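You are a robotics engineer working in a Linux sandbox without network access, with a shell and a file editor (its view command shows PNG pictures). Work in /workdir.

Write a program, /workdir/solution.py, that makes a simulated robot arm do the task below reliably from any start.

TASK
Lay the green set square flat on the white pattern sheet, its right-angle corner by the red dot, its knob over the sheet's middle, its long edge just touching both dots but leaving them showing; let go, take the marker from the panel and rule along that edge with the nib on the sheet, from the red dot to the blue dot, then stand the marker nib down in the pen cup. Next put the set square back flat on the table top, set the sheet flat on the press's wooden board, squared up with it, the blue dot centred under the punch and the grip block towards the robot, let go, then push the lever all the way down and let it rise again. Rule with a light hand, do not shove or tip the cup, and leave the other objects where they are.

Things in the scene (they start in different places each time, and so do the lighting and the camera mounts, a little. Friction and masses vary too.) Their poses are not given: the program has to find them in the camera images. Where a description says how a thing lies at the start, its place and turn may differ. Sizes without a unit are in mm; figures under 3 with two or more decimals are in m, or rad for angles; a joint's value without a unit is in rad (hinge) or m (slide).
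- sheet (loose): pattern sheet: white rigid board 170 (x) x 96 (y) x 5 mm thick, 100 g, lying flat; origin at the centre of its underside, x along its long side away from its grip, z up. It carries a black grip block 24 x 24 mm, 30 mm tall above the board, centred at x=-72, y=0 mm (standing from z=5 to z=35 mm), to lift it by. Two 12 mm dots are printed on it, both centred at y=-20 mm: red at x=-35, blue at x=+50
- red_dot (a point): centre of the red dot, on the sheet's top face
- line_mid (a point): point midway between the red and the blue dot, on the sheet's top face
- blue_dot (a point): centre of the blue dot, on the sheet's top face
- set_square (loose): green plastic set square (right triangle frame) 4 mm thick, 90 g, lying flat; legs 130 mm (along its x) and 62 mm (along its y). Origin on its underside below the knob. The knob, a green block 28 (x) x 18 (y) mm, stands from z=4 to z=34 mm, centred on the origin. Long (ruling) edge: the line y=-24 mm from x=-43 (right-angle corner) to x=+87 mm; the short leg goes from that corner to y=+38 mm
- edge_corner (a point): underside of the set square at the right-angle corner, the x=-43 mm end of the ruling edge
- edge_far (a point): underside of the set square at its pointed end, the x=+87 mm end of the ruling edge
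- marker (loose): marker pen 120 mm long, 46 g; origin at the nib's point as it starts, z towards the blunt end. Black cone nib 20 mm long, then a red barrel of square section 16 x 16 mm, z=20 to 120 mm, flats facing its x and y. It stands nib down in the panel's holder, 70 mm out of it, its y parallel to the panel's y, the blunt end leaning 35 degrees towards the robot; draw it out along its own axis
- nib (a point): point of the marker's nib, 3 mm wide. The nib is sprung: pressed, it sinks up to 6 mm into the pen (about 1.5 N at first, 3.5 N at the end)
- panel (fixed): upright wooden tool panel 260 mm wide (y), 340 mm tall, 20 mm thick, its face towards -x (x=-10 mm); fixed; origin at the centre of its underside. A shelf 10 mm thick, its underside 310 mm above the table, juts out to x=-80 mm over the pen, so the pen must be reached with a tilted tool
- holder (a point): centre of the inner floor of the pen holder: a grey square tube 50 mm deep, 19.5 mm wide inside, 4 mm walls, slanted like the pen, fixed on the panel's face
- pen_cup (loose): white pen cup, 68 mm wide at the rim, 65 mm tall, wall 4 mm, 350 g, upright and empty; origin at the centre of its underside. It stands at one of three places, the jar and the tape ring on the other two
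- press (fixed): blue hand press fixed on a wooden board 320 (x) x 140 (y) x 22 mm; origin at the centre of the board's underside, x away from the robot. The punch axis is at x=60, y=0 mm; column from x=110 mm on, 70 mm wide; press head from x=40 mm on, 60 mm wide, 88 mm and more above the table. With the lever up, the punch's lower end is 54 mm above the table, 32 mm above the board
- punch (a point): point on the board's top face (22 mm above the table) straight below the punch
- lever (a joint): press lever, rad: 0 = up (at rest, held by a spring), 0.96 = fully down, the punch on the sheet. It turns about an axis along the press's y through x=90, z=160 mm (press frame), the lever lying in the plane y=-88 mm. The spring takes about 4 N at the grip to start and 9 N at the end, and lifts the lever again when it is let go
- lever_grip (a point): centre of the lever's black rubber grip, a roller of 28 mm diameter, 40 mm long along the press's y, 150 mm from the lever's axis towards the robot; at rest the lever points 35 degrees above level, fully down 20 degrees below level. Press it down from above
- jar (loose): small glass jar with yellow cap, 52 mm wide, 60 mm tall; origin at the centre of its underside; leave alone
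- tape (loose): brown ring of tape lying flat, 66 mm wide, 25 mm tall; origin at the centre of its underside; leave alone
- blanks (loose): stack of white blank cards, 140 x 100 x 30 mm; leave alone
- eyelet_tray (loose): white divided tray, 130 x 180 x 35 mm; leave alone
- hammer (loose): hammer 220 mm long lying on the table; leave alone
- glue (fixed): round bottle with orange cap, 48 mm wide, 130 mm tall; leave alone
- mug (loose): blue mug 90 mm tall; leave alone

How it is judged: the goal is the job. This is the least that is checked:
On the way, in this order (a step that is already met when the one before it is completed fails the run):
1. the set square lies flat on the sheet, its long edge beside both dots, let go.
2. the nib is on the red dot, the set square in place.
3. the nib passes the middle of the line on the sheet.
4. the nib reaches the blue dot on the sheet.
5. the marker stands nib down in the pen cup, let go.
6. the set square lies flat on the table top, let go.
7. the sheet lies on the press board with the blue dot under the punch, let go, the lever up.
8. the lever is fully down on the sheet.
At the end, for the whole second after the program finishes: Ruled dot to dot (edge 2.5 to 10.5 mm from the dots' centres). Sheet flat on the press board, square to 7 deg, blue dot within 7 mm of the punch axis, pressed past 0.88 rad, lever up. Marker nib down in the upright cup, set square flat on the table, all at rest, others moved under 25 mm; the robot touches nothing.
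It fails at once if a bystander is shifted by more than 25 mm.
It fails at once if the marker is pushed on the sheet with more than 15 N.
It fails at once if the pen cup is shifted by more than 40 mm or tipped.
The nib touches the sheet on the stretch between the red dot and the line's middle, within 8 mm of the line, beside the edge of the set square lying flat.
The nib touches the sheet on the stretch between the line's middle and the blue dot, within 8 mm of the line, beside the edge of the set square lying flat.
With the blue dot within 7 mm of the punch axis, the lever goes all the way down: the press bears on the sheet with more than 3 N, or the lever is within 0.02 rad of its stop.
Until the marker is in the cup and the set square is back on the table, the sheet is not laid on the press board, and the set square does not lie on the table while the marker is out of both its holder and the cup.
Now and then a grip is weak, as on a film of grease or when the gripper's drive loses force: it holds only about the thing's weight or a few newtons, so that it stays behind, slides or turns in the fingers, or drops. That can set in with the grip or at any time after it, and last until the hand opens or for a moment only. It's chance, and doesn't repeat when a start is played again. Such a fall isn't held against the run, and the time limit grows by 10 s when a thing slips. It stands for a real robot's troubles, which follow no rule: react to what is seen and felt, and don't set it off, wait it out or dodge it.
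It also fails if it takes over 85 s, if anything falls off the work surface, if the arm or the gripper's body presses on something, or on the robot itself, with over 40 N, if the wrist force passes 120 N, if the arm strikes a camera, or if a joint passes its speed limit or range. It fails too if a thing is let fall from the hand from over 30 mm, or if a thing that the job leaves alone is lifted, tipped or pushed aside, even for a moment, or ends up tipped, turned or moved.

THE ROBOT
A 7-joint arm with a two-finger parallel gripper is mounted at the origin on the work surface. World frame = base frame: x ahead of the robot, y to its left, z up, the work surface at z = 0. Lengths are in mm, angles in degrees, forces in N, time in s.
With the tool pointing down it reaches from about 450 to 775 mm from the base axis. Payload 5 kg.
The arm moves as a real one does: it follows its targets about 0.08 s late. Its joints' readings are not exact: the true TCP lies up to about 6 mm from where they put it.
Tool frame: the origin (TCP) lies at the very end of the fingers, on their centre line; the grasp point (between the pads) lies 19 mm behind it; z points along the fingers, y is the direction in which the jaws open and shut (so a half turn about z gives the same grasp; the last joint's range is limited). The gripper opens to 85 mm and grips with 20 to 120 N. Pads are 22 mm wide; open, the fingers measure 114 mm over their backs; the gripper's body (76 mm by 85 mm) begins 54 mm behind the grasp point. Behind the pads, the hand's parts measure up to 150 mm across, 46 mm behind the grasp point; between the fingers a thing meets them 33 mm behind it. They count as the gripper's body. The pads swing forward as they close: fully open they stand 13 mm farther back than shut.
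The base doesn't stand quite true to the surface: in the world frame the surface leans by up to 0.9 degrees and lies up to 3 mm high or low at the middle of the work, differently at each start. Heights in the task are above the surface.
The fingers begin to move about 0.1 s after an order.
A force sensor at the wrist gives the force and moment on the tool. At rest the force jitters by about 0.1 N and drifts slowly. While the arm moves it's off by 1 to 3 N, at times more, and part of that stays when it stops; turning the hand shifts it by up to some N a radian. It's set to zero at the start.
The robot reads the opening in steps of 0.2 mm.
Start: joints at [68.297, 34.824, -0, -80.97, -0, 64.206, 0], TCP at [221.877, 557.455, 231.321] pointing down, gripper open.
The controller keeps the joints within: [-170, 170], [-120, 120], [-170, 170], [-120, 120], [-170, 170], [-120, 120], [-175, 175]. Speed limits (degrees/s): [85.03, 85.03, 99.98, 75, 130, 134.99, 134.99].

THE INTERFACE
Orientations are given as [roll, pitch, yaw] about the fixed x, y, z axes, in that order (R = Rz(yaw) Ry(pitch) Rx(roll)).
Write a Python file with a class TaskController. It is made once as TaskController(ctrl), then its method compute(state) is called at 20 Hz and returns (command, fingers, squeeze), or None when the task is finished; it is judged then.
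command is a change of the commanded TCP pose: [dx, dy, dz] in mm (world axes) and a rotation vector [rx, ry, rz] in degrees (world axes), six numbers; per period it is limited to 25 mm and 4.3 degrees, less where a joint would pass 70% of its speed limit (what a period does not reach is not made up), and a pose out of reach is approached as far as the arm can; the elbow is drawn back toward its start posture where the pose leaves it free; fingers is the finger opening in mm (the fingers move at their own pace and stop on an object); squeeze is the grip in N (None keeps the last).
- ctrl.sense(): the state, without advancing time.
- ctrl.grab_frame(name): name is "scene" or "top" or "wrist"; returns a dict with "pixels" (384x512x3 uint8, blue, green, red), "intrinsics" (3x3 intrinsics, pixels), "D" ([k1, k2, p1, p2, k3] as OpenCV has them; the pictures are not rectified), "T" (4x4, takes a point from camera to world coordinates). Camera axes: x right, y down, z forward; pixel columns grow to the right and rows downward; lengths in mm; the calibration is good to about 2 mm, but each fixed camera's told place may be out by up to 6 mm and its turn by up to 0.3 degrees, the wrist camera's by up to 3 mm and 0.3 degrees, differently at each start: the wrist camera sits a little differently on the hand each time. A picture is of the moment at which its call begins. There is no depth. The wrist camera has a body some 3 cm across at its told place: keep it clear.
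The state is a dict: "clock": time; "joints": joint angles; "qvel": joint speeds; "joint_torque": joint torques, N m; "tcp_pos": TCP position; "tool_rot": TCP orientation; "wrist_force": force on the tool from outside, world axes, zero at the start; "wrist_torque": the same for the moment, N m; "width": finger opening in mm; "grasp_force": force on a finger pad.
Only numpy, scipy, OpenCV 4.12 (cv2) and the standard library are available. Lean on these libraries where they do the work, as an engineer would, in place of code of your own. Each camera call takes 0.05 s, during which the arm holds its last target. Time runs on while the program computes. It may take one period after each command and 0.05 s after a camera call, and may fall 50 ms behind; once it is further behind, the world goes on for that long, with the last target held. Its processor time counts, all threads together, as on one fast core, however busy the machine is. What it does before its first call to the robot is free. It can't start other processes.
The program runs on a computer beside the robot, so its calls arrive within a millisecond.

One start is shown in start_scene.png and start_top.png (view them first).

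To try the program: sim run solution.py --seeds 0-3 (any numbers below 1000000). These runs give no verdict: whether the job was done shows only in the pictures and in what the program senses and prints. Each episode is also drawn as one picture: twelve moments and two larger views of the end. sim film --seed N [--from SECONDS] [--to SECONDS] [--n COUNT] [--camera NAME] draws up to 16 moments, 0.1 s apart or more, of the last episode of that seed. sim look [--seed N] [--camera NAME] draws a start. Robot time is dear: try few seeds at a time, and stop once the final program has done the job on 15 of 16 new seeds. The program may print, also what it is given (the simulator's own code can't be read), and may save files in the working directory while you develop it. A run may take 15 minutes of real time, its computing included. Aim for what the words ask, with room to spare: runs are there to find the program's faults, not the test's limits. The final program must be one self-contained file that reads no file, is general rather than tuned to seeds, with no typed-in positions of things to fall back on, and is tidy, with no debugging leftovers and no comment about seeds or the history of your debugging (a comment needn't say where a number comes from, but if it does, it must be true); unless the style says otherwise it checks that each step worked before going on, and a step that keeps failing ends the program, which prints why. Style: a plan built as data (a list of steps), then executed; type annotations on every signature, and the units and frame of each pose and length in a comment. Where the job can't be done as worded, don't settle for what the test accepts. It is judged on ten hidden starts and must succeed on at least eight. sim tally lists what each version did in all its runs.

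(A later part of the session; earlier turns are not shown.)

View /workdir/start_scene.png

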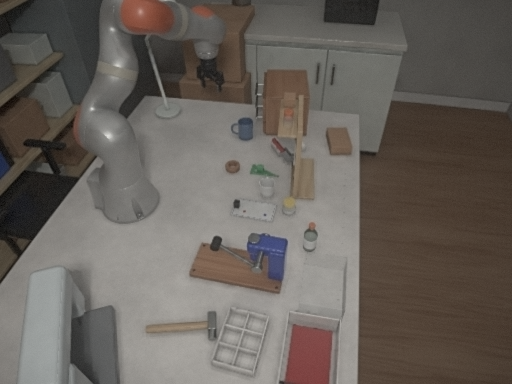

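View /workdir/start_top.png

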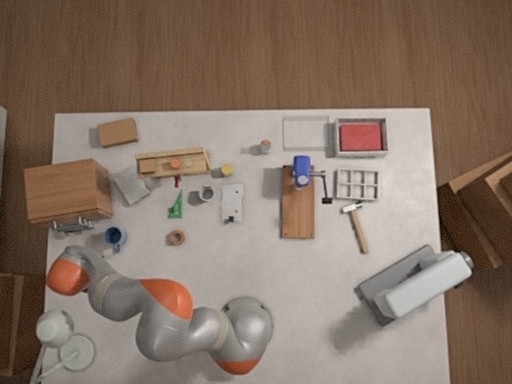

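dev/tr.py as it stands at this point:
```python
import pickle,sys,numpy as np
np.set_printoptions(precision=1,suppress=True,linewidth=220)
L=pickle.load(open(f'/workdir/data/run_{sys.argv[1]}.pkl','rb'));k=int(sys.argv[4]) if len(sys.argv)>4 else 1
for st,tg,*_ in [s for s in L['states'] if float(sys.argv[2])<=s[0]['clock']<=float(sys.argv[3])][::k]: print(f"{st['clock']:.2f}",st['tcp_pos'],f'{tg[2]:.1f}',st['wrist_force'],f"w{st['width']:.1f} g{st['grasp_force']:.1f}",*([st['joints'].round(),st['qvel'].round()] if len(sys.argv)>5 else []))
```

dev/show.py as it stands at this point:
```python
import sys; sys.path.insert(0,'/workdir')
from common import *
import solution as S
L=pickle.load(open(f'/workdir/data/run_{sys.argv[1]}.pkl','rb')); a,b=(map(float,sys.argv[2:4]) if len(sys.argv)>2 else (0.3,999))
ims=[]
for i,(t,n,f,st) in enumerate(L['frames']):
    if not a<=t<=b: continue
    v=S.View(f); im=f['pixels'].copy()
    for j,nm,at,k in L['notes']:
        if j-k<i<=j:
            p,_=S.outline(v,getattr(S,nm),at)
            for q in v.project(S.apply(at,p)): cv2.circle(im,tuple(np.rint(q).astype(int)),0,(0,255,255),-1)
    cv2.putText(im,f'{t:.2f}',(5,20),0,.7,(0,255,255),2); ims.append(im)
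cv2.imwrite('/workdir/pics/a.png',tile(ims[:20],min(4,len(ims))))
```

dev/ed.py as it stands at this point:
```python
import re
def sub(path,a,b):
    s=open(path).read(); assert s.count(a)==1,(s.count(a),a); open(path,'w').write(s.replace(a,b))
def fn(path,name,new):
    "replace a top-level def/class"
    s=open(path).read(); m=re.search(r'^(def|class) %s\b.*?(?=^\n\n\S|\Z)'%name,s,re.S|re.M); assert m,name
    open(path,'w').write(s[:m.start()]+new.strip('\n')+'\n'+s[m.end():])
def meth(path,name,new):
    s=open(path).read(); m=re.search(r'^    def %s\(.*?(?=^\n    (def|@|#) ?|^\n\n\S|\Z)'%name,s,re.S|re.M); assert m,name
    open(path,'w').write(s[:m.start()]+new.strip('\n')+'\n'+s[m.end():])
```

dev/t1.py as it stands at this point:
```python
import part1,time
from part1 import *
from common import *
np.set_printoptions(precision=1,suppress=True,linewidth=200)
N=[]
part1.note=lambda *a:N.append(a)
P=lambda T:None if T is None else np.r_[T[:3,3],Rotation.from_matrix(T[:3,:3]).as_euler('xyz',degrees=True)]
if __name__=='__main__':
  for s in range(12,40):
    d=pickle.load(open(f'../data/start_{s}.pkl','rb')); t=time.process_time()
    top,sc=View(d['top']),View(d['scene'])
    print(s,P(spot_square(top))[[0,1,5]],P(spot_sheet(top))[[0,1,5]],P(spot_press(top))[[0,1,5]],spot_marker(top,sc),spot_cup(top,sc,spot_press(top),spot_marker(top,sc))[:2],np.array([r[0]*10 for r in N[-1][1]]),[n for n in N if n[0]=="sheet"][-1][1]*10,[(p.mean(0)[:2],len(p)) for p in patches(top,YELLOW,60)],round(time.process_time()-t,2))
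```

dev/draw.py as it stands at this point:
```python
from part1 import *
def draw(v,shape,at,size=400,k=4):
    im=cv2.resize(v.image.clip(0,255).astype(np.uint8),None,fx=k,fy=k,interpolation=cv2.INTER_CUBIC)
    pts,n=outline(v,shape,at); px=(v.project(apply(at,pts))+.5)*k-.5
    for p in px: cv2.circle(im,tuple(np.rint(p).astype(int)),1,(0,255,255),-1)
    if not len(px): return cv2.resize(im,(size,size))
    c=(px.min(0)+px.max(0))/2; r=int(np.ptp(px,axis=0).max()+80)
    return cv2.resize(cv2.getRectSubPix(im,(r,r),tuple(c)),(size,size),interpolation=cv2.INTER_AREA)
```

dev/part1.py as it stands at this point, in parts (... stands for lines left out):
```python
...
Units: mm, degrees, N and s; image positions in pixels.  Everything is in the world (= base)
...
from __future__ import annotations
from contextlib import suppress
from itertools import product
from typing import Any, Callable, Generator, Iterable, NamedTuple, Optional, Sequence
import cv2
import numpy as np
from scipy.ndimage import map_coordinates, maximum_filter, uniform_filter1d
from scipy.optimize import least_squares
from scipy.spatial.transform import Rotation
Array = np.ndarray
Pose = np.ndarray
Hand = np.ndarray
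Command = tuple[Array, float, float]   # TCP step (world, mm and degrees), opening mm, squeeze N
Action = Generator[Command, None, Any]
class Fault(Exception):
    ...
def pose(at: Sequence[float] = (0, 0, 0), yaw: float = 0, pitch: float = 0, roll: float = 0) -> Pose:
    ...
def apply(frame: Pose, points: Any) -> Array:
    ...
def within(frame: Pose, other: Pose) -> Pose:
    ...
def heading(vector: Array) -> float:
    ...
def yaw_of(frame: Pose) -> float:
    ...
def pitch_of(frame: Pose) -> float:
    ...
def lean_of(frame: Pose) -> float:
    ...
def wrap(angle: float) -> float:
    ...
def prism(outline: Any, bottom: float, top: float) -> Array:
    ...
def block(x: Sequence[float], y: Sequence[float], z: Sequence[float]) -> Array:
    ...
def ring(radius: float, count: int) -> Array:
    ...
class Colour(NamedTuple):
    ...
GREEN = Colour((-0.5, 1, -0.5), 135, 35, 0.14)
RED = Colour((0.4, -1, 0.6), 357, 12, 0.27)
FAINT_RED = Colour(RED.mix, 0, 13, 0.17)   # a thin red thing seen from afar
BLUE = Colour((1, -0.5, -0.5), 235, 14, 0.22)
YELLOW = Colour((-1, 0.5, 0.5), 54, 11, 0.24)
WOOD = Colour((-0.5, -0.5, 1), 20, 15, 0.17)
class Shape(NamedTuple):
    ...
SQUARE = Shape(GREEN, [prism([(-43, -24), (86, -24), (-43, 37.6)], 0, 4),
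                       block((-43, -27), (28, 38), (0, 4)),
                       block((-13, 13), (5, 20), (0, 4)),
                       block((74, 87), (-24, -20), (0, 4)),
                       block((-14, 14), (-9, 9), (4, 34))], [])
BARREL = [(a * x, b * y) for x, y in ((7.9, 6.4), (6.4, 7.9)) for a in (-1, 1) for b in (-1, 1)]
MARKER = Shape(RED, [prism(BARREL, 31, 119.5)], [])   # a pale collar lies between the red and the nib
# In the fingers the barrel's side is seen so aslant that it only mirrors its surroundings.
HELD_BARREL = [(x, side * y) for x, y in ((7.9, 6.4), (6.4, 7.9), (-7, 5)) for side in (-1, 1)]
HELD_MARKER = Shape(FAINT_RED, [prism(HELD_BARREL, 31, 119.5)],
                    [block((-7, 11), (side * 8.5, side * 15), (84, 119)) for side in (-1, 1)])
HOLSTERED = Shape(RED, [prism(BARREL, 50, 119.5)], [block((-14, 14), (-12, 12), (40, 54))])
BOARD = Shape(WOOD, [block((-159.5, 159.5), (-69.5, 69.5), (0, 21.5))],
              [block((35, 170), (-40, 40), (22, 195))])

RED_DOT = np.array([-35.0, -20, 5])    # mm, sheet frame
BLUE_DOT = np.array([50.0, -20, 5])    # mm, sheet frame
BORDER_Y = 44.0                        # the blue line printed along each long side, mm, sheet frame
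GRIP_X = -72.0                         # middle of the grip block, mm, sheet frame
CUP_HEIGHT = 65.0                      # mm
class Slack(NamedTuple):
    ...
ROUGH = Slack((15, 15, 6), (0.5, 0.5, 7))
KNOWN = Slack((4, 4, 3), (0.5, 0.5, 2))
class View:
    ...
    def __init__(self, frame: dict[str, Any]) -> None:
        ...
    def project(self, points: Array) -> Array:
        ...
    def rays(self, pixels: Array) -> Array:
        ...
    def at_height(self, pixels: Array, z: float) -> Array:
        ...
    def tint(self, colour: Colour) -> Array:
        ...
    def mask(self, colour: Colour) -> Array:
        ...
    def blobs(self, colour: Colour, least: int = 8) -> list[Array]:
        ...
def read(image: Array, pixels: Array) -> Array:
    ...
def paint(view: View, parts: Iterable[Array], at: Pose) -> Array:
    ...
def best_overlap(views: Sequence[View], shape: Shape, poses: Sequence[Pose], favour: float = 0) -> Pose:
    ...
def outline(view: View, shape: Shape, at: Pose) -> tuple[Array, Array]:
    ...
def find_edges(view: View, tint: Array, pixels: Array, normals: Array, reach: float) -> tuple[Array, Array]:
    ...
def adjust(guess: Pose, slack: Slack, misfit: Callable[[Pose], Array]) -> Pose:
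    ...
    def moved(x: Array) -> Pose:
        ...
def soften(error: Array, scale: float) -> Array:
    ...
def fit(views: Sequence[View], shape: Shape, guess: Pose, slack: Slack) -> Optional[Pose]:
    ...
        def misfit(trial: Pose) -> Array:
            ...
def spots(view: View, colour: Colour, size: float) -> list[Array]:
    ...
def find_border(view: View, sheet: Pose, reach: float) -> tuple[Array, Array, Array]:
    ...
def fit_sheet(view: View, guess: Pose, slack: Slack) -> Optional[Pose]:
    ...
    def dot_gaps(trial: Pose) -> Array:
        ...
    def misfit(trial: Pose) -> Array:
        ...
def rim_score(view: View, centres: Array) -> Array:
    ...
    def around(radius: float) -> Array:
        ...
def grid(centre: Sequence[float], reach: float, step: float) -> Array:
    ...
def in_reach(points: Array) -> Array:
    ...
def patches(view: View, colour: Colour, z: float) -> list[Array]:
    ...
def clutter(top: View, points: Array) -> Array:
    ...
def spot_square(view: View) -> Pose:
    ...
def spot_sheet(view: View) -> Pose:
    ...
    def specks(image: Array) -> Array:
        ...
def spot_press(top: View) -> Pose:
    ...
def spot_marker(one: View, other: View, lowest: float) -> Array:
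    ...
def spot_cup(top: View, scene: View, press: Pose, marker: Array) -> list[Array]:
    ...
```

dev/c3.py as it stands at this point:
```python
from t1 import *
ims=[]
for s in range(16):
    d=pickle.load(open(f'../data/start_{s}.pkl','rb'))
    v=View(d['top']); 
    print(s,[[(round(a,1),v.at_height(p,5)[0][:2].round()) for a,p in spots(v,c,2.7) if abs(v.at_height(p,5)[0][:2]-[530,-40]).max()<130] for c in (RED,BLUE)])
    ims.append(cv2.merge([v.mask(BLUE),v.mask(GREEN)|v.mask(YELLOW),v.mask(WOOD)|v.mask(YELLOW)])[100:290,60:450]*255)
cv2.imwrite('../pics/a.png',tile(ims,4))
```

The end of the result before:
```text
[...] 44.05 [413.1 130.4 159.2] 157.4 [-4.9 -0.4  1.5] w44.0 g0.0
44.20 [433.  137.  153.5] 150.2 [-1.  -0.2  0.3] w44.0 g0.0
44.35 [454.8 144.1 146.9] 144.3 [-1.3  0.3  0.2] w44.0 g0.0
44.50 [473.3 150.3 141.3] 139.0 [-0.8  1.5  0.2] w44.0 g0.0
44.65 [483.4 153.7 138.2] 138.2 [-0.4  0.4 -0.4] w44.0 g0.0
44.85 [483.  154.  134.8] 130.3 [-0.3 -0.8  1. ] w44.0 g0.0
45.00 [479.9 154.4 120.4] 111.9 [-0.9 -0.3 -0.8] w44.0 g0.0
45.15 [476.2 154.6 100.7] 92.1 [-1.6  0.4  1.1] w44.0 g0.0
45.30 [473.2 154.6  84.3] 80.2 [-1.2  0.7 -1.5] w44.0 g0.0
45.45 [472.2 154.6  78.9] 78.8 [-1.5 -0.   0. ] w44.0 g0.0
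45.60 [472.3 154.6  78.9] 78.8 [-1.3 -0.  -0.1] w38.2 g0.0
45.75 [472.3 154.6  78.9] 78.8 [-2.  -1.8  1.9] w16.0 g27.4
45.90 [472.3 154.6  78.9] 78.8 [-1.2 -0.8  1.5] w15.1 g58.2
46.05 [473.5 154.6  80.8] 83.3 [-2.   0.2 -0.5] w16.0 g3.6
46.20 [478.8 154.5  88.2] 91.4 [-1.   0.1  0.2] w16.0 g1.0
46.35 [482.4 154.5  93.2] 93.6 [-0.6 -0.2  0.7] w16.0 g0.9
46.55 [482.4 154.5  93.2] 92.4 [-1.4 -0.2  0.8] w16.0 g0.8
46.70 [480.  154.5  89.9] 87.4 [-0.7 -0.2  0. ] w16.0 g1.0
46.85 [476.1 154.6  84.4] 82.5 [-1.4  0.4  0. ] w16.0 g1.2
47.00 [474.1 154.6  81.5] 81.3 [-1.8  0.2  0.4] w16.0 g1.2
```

```bash
cd /workdir/dev; awk '$1>16 && $1<37' ../data/run_1.txt; python3 tr.py 1 11.6 13 3; echo; python3 tr.py 1 16.3 30.6 10; python3 tr.py 6 42 47 3;python3 tr.py 6 56.2 62.3 4; python3 show.py 1 19 42
```

View /workdir/pics/a.png

```text
16.89 fit HELD_MARKER [640.4 306.9 122.2  -0.2 -39.3   1.5] 14 41
16.89 held marker [ 0.1 -2.7 -0.3] -1.2 [ 3.8  2.9 88. ]
17.99 fit HELD_MARKER [608.5 312.7 164.   -0.  -39.5   1.4] 31 36
17.99 held marker [ 0.2  2.1 -2. ] -1.4 [ 4.3 -1.8 89.7]
17.99 step bring the marker to the sheet
19.64 fit HELD_MARKER [472.9   1.   59.7  -0.2  -0.3  -6. ] 26 36
19.64 held marker [ 0.2  1.7 -1.3] -1.7 [ 4.7 -1.3 89. ]
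19.64 step see that the set square is still in place
19.64 dots [524.2  16.4   3.9   0.3   0.2  -6. ] [-0.2 -0.  -0.   0.  36.   0.2]
19.64 fit SQUARE [524.6  27.1   9.1  -0.   -0.   -5.9] 120 121
19.64 gaps [6.6 6.7] [-0.6 10.6  5.2]
19.64 step rule the line
22.14 sink -4.1
26.29 nib [2.3 2.  1.7 2.6] 2.8
26.74 fit HELD_MARKER [577.3  -8.5  58.6  -0.1  -2.8  -5.9] 25 44
26.74 nibshift [ 5.1  1.1 -0.2]
26.74 FAULT the nib did not stay on the line
27.34 step take the marker
27.34 fit HELD_MARKER [577.1  -8.4  60.   -0.1  -2.8  -5.9] 25 44
27.34 cuppose [418.1 154.8  91.8   0.    4.5] 0
28.44 fit HELD_MARKER [429.9 156.6  91.3  -0.1  -7.2  -0.2] 33 36
28.44 rim 0.75 [ 10.5 -10.5   0. ]
28.44 cuppose [460.6 142.8  92.    0.2 -12.7] 0
30.54 touch [0.  0.  3.5 0.  0. ]
31.69 incup [24.3  7.  10. ]
32.94 fit MARKER [423.8 142.3   6.7   4.9 -33.9 178.9] 83 116
32.94 mgrasp cup [472.9 148.9  79.5   7.6  -9.2] 129
33.74 fit MARKER [ 421.   150.9    6.1   -0.3  -34.5 -178.9] 24 31
35.49 fit HELD_MARKER [442.6 152.6  28.5   0.   32.2   0.6] 14 16
35.49 held marker [ 0.7  1.4 12.7] -2.4 [-27.3  -1.4  70.4]
36.14 FAULT the marker has slid 13 mm and turned 2 degrees in the fingers
11.64 [599.2 304.  180.6] 180.6 [-2.6 -1.  -0.3] w15.8 g9.9
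11.79 [599.2 303.9 180.6] 180.6 [-2.7 -0.5  0. ] w15.1 g60.3
11.94 [597.7 303.9 182.4] 184.9 [-1.  -1.6 -1.6] w15.8 g17.6
12.09 [592.3 304.3 189.6] 192.8 [-1.3 -1.3 -2.1] w15.8 g13.5
12.24 [588.7 304.7 194.6] 195.0 [-2.5 -1.1 -0.5] w15.8 g13.4
12.44 [588.7 304.6 194.6] 193.8 [-2.8 -1.9  0.3] w15.8 g13.5
12.59 [591.1 304.4 191.3] 189.0 [-2.5 -0.6 -0.2] w15.8 g13.4
12.74 [595.1 304.1 185.9] 184.2 [-3.  -1.7 -0.2] w15.8 g13.4
12.89 [597.2 303.9 183.2] 183.0 [-1.9 -1.5 -1. ] w15.8 g13.4

16.34 [595.5 308.6 176.4] 176.4 [ -4.  -14.5   7.1] w17.5 g55.4
16.84 [584.6 308.5 189.9] 190.6 [  0.2 -11.8  -2.3] w16.7 g56.5
17.39 [571.  308.3 207.1] 207.9 [ -4.6 -11.5   1. ] w15.1 g58.6
17.89 [552.5 309.3 231.3] 233.1 [-2.1  0.8  0.1] w15.1 g58.5
18.44 [536.7 253.2 217.8] 214.5 [-2.2  0.8  0.4] w15.1 g58.3
18.94 [509.7 147.4 189. ] 184.8 [-2.2  0.1 -0.6] w15.1 g58.4
19.44 [475.4  13.5 152.7] 150.0 [-0.9 -3.1 -0.5] w15.1 g58.4
20.04 [482.7   0.5 139.9] 134.4 [-2.1  0.9  0.2] w15.1 g58.4
20.54 [486.8   0.8 107. ] 107.0 [-1.5 -0.  -0.2] w15.1 g58.4
21.04 [486.8   0.8 105.4] 104.8 [-1.8 -0.  -0.1] w15.1 g58.4
21.54 [486.8   0.7 100.9] 100.3 [-1.7  0.4 -0.3] w15.1 g58.4
22.04 [486.8   0.8  96.4] 95.8 [-1.6  0.   1. ] w15.1 g58.4
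22.54 [486.8   0.8  94. ] 94.0 [-1.8  0.1  2.1] w15.1 g58.5
23.09 [492.1   0.2  94. ] 94.0 [-3.1  1.3  1.2] w15.1 g58.6
23.59 [511.7  -1.8  94. ] 94.0 [-2.9  0.2  2.2] w15.1 g58.6
24.09 [531.4  -3.9  94. ] 94.0 [-3.1  0.5  1.7] w15.1 g58.6
24.59 [551.   -5.9  94. ] 94.0 [-3.   0.   1.6] w15.1 g58.6
25.09 [569.7  -7.9  94. ] 94.0 [-1.6  0.4  2.1] w15.1 g58.6
25.64 [571.3  -8.1  94.8] 96.0 [-2.4  0.1  1.2] w15.1 g58.6
26.14 [571.4  -8.1 103.9] 104.0 [-1.6 -0.3 -0.7] w15.1 g58.5
26.64 [571.6  -8.  142.7] 148.0 [-1.3  0.3  2.5] w15.1 g58.5
27.19 [571.3  -8.1 148.7] 149.0 [-1.7 -0.  -0.6] w15.1 g58.5
27.74 [532.7  33.3 157. ] 159.5 [-2.7 -0.2 -0.9] w15.1 g58.4
28.24 [430.4 142.  177.4] 179.0 [-2.8  2.   0.4] w15.1 g58.4
28.84 [434.1 150.3 178.4] 177.9 [-0.6  0.1  0.4] w15.1 g58.4
29.34 [460.7 142.7 175.7] 174.6 [-1.7 -0.   0.5] w15.1 g58.4
29.84 [460.7 142.8 122.9] 113.8 [-0.4 -0.2  0.2] w15.1 g58.4
30.34 [460.6 142.8  97.9] 96.8 [-1.1  0.1 -0.4] w15.1 g58.4
42.04 [402.6 -14.5  20.5] 20.3 [-2.1 -1.5 17.6] w22.7 g68.0
42.19 [402.5 -14.5  21.3] 23.5 [ 0.7 -1.5 -2.1] w22.5 g68.6
42.34 [402.4 -14.5  29.9] 36.4 [ 0.9 -2.1 -1.2] w22.5 g68.6
42.49 [402.6 -14.5  44.5] 49.3 [ 0.2 -2.  -0.3] w22.5 g68.6
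42.64 [402.7 -14.5  51.9] 52.5 [ 0.4 -2.1  0.4] w22.5 g68.6
42.84 [403.  -15.8  52.5] 52.5 [ 0.9 -0.5 -1.9] w22.5 g68.6
42.99 [407.  -27.6  52.4] 52.4 [-0.9 -0.3 -0.6] w22.5 g68.6
43.14 [414.2 -48.8  52.3] 52.3 [ 0.4 -0.9 -0.9] w22.5 g68.5
43.29 [421.6 -70.9  52.2] 52.2 [ 0.4 -2.1 -1.5] w22.5 g68.3
43.44 [428.9 -92.8  52.1] 52.1 [ 1.3 -0.6 -1.8] w22.4 g74.9
43.59 [ 435.1 -111.1   52.1] 52.1 [ 1.3 -2.3 -1.2] w22.4 g75.0
43.74 [ 437. -117.   52.] 52.1 [ 0.7 -1.1 -0.6] w22.4 g75.0
43.94 [ 437.1 -117.    52. ] 52.1 [ 0.6 -1.  -0.9] w22.4 g75.0
44.09 [ 437.1 -117.1   51.5] 50.9 [ 0.8 -0.9 -0.6] w22.4 g75.0
44.24 [ 437.1 -117.1   49.8] 49.1 [ 0.9 -0.9 -0.9] w22.4 g75.0
44.39 [ 437.1 -117.    48. ] 47.3 [ 0.6 -0.9 -1.1] w22.4 g75.0
44.54 [ 437.1 -117.    46.2] 45.5 [ 0.5 -0.9 -0.7] w22.4 g75.0
44.69 [ 437.1 -117.1   44.5] 43.7 [-0.4 -1.7  1.8] w22.4 g75.4
44.84 [ 437.2 -117.1   42.7] 41.9 [-1.1 -1.2  4.9] w22.4 g75.8
44.99 [ 437.3 -117.1   41. ] 40.1 [-2.2 -1.5  8.4] w22.4 g76.2
45.14 [ 437.2 -117.1   39.2] 38.3 [-1.9 -0.8  8.2] w22.4 g76.1
45.29 [ 437.2 -117.1   37.3] 36.5 [-1.5 -1.1  7.3] w22.4 g76.0
45.44 [ 437.2 -117.1   35.5] 34.7 [-1.6 -0.8  6.6] w22.4 g75.9
45.59 [ 437.2 -117.1   33.7] 32.9 [-2.3 -0.6  6.9] w22.4 g75.9
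45.74 [ 437.3 -117.1   32. ] 31.1 [-2.1 -0.1  6.2] w22.4 g75.9
45.89 [ 437.3 -117.1   30.2] 29.3 [-1.5 -1.8  7.4] w22.4 g76.1
46.04 [ 437.3 -117.1   28.4] 27.5 [-1.3 -1.7  6.7] w22.4 g76.0
46.19 [ 437.3 -117.1   26.5] 25.7 [-1.1 -2.1  6.1] w22.4 g76.0
46.34 [ 437.2 -117.1   24.7] 23.9 [-2.5 -1.2  7.4] w22.4 g76.1
46.49 [ 437.3 -117.1   23. ] 22.1 [-2.  -1.1  7.2] w22.4 g76.1
46.64 [ 437.3 -117.2   21.5] 20.3 [-11.1   1.2  63.3] w22.4 g83.3
46.79 [ 437.3 -117.2   21.8] 21.5 [-3.7 -1.4 13. ] w22.4 g77.0
46.94 [ 437.1 -117.1   21.6] 21.5 [ 0.6 -1.1 -0.2] w42.8 g0.0
56.29 [ 528.1 -331.9  292.9] 292.0 [ 0.7 -1.3  1.3] w4.0 g0.0
56.49 [ 527.6 -332.   283.4] 277.3 [ 1.7 -0.4  1.7] w4.0 g0.0
56.69 [ 519.9 -332.7  264.8] 259.2 [ 3.  -1.8  3.6] w4.0 g0.1
56.89 [ 507.3 -334.2  247.5] 241.4 [ 3.1 -0.7  3. ] w4.0 g1.2
57.09 [ 496.5 -335.4  228.7] 222.2 [ 3.7 -1.9  3. ] w4.0 g1.5
57.29 [ 488.6 -336.3  208.6] 201.5 [ 1.7 -0.6  5.4] w4.0 g2.1
57.49 [ 485.  -336.7  187.1] 179.8 [-5.5 -2.6  7.2] w4.0 g3.1
57.69 [ 485.6 -336.7  165.3] 158.1 [-5.7 -1.3  6.5] w4.0 g3.0
57.89 [ 489.  -336.2  144.8] 140.0 [-4.6 -2.4  4.6] w4.0 g2.9
58.09 [ 490.9 -335.9  136.9] 136.8 [-4.7 -1.4  5.4] w4.0 g2.8
58.34 [ 491.1 -336.   135.9] 135.2 [-3.2 -0.5  5.9] w4.0 g3.0
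58.54 [ 491.3 -335.9  134.3] 133.6 [-0.9 -0.1  6.3] w4.0 g3.2
58.74 [ 491.6 -335.9  132.8] 132.0 [ 1.1 -0.3  7.1] w4.0 g3.5
58.94 [ 491.8 -335.9  131.3] 130.4 [3.5 0.4 7.5] w4.0 g3.9
59.14 [ 492.1 -335.9  129.8] 128.8 [6.5 1.1 8.5] w4.0 g4.2
59.34 [ 492.3 -335.8  128.3] 127.2 [ 8.3  1.7 10.8] w4.0 g5.4
59.54 [ 492.4 -335.9  127.9] 127.6 [ 7.5  2.1 11.1] w4.0 g5.7
59.74 [ 492.3 -335.9  128.2] 127.6 [ 7.8  1.9 10.9] w4.0 g5.5
59.94 [ 492.1 -335.8  129.3] 131.7 [ 6.4 -0.2  7.2] w4.0 g4.0
60.14 [ 489.1 -336.2  146.3] 154.8 [3.2 0.9 5.4] w4.0 g2.8
60.34 [ 486.  -336.6  173.6] 182.3 [ 6.1 -0.9  4.6] w4.0 g2.1
60.54 [ 487.3 -336.4  201. ] 209.5 [ 3.5 -1.6  3.1] w4.0 g1.4
60.74 [ 495.5 -335.5  226.9] 234.8 [-1.3 -2.   2.4] w4.0 g1.9
60.94 [ 508.3 -334.1  249.7] 254.6 [-5.4 -1.1  8.6] w4.0 g3.8
61.14 [ 514.  -333.5  258.1] 257.9 [-6.7 -0.6  9.2] w4.0 g4.4
61.34 [ 514.5 -333.4  258.7] 260.0 [-8.  -1.4  8.3] w4.0 g4.3
61.54 [ 521.4 -332.7  267.3] 271.7 [ 0.2  0.  -1.6] w4.0 g0.0
61.74 [ 527.7 -331.8  282.2] 287.8 [ 1.1 -0.3  0.4] w4.0 g0.0
61.94 [ 528.1 -331.9  298.7] 302.5 [ 0.2 -0.6  1.4] w4.0 g0.0
62.14 [ 528.1 -331.9  305.1] 305.1 [ 1.  -1.3 -0.2] w4.0 g0.0
```

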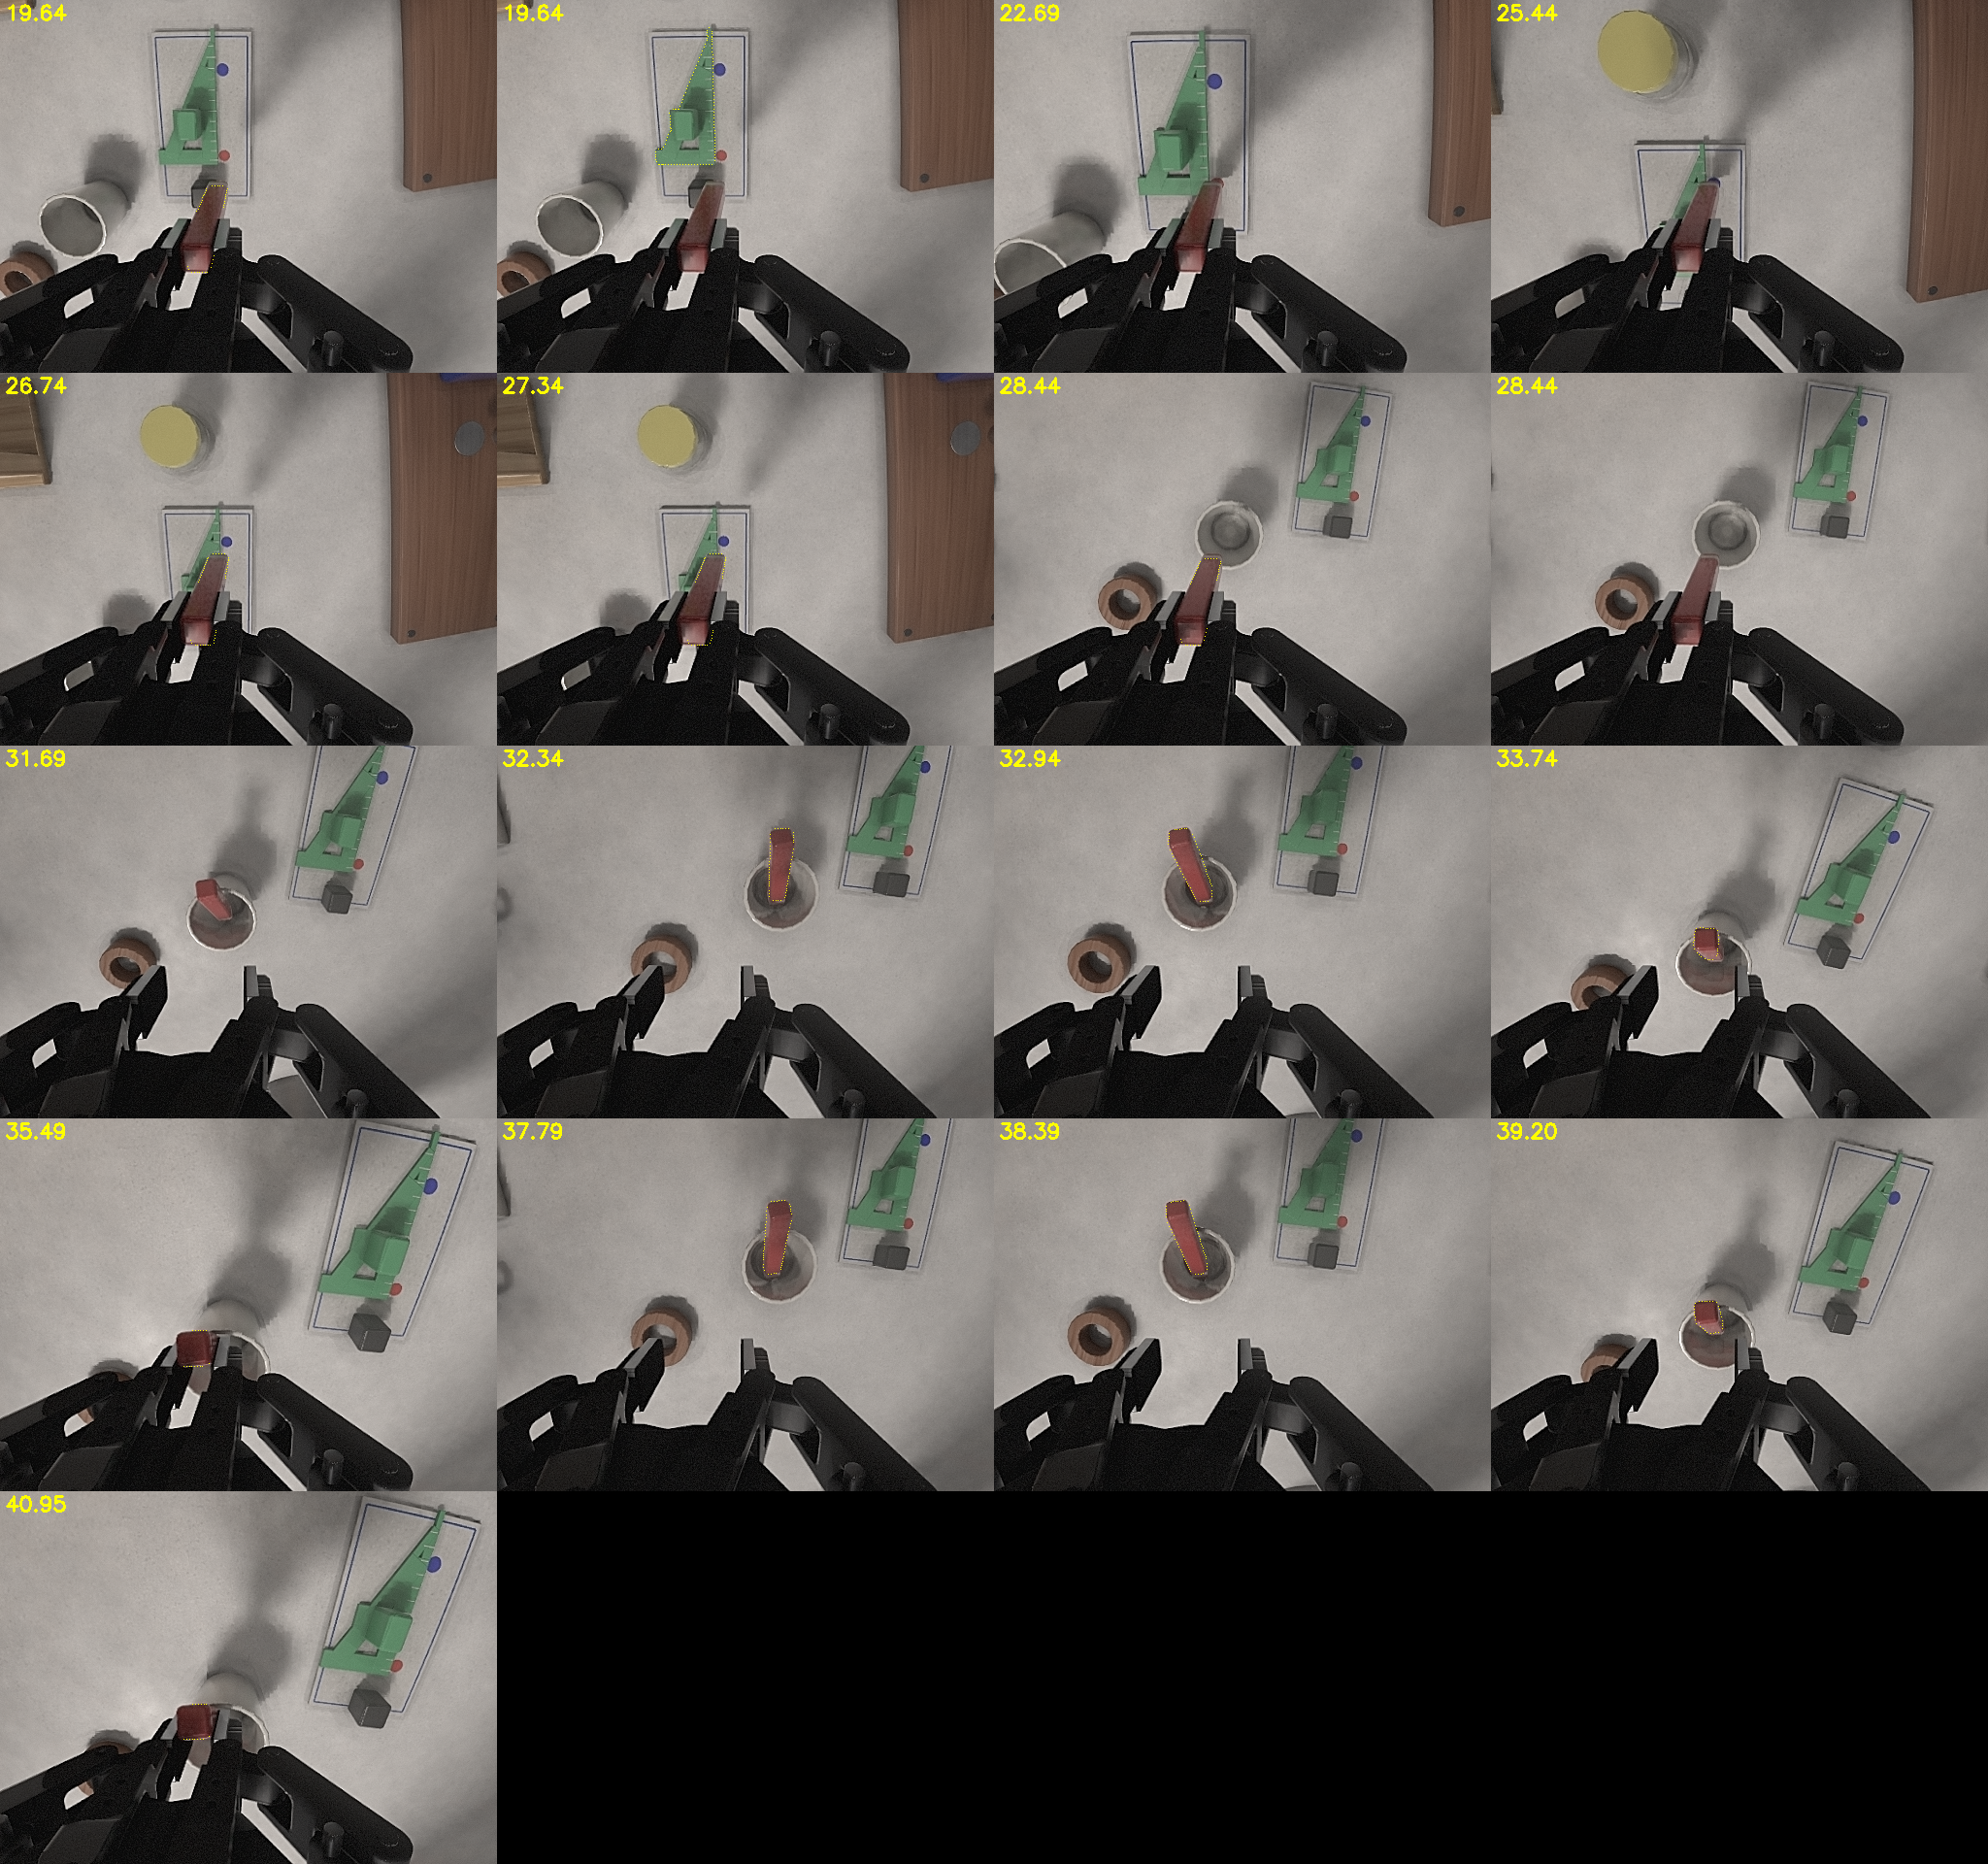

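```bash
cd /workdir/dev; grep -h "held set" ../data/run_{1,6,12}.txt | head -12; grep -H "HOLS" ../data/run_*.txt; python3 - <<'E'
from ed import *
sub('part1.py',"BOARD = Shape(","PANEL = Shape(WOOD, [block((-10, 10), (-130, 130), (12, 150)), block((-20, 70), (-130, 130), (0, 12))],\n              [block((-15, 15), (-150, 150), (140, 170))])   # its foot and its lower part\nBOARD = Shape(")
E
cat > c8.py <<'E'
from t1 import *
from draw import draw
ims=[]
for s in (0,1,2,6,12):
    L=pickle.load(open(f'../data/run_{s}.pkl','rb')); v=View(L['frames'][2][2]); M=[n[2] for n in L['notes'] if n[1]=='HOLSTERED']; m=M[0]
    g=pose((*apply(m,(0,0,120))[:2],4),yaw_of(m))@pose((108,0,0))
    a=fit([v],PANEL,g,Slack((15,15,4),(.5,.5,7))); print(s,P(g),P(a),N[-1][-2:],[apply(within(N[-1][3],k),[(0,0,120),(0,0,45)]).ravel() for k in M]); ims.append(draw(v,PANEL,N[-1][3],650))
cv2.imwrite('../pics/a.png',tile([i[150:500] for i in ims],3))
E
python3 c8.py
```

View /workdir/pics/a.png

```text
4.19 held set square [-0.3  2.7 -1. ] -0.6 [-1.4 -2.7 12.6]
5.24 held set square [-0.3  2.7 -1.3] -0.3 [-1.5 -2.7 12.9]
4.53 held set square [ 0.5 -0.3 -0.9] 0.2 [ 0.3  0.3 12.1]
6.18 held set square [ 0.1 -0.4 -0.2] -1.0 [ 0.4  0.4 11.3]
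33.68 held set square [-0.1 -0.3 -0.8] -0.3 [ 0.   0.3 11.9]
35.59 held set square [-0.2 -0.4 -1.2] -0.0 [-0.2  0.4 12.3]
4.29 held set square [0.  0.9 0.3] -1.0 [-2.6 -0.9 11.9]
5.54 held set square [0.2 0.8 0. ] -0.7 [-2.6 -0.8 12.2]
../data/run_0.txt:1.81 fit HOLSTERED [655.7 258.8 115.2   3.2 -37.8   3. ] 24 26
../data/run_0.txt:17.06 fit HOLSTERED [653.1 259.1 116.3   3.5 -36.6   3.1] 44 61
../data/run_1.txt:1.59 fit HOLSTERED [656.2 298.7 102.4  -2.2 -37.9  -1.8] 26 28
../data/run_1.txt:10.59 fit HOLSTERED [651.7 299.6 110.1  -2.  -36.7  -1.4] 51 66
../data/run_1.txt:15.14 fit HOLSTERED [649.5 311.9 107.1   2.5 -38.   -2.5] 59 67
../data/run_12.txt:1.69 fit HOLSTERED [615.5 260.5  95.7   1.2 -38.   -4.2] 28 31
../data/run_2.txt:1.76 fit HOLSTERED [658.3 257.2 103.3   2.8 -38.  -11.7] 25 31
../data/run_2.txt:11.51 fit HOLSTERED [654.3 255.5 112.3   1.7 -36.9 -10.4] 62 68
../data/run_6.txt:1.78 fit HOLSTERED [655.4 212.5 105.5  -2.3 -37.9 -10.9] 32 34
../data/run_6.txt:11.38 fit HOLSTERED [649.6 215.2 114.9  -0.8 -36.8 -10.2] 58 66
../data/run_6.txt:15.93 fit HOLSTERED [648.6 217.  115.    1.  -39.2 -11.7] 62 68
0 [690.5 253.8   4.    0.    0.    3. ] [684.2 260.2   6.7   0.7   0.1   5.1] (np.int64(90), 98) [array([-102.7,   -0.5,  202.9,  -56.5,    1.3,  143.9]), array([-103.2,   -0.6,  205.5,  -58.3,    1.6,  145.5])]
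1 [690.6 302.2   4.    0.    0.   -1.8] [679.9 298.9  -2.1  -0.    0.6  -4.2] (np.int64(85), 93) [array([-99.6,  -0.7, 198. , -52.8,  -1.5, 139.4]), array([-102.2,   -0.9,  207.2,  -56.7,   -1.2,  147.7]), array([-107. ,    3.1,  202.6,  -60.4,    7.8,  144.1])]
2 [690.6 244.5   4.    0.    0.  -11.7] [684.9 252.6   4.6   0.2   0.1  -8.1] (np.int64(75), 88) [array([-101.5,    0.3,  192.8,  -55.1,    0.9,  133.9]), array([-103.4,   -1.2,  203.3,  -58.2,   -1.1,  143.5])]
6 [690.  210.8   4.    0.    0.  -10.9] [679.1 210.7   2.7  -0.1   0.4 -11.4] (np.int64(72), 83) [array([-98.6,   0.8, 196.8, -52.1,  -1.7, 138. ]), array([-103.1,   -1.8,  207.7,  -57.7,   -1.8,  147.9]), array([-108.2,   -2. ,  204.6,  -60.5,   -0.9,  146.8])]
12 [649.4 255.6   4.    0.    0.   -4.2] [640.9 255.4   3.5   0.1  -0.2  -3.4] (np.int64(82), 93) [array([-98.8,   2.6, 187.1, -52.8,   3.4, 127.9])]
```

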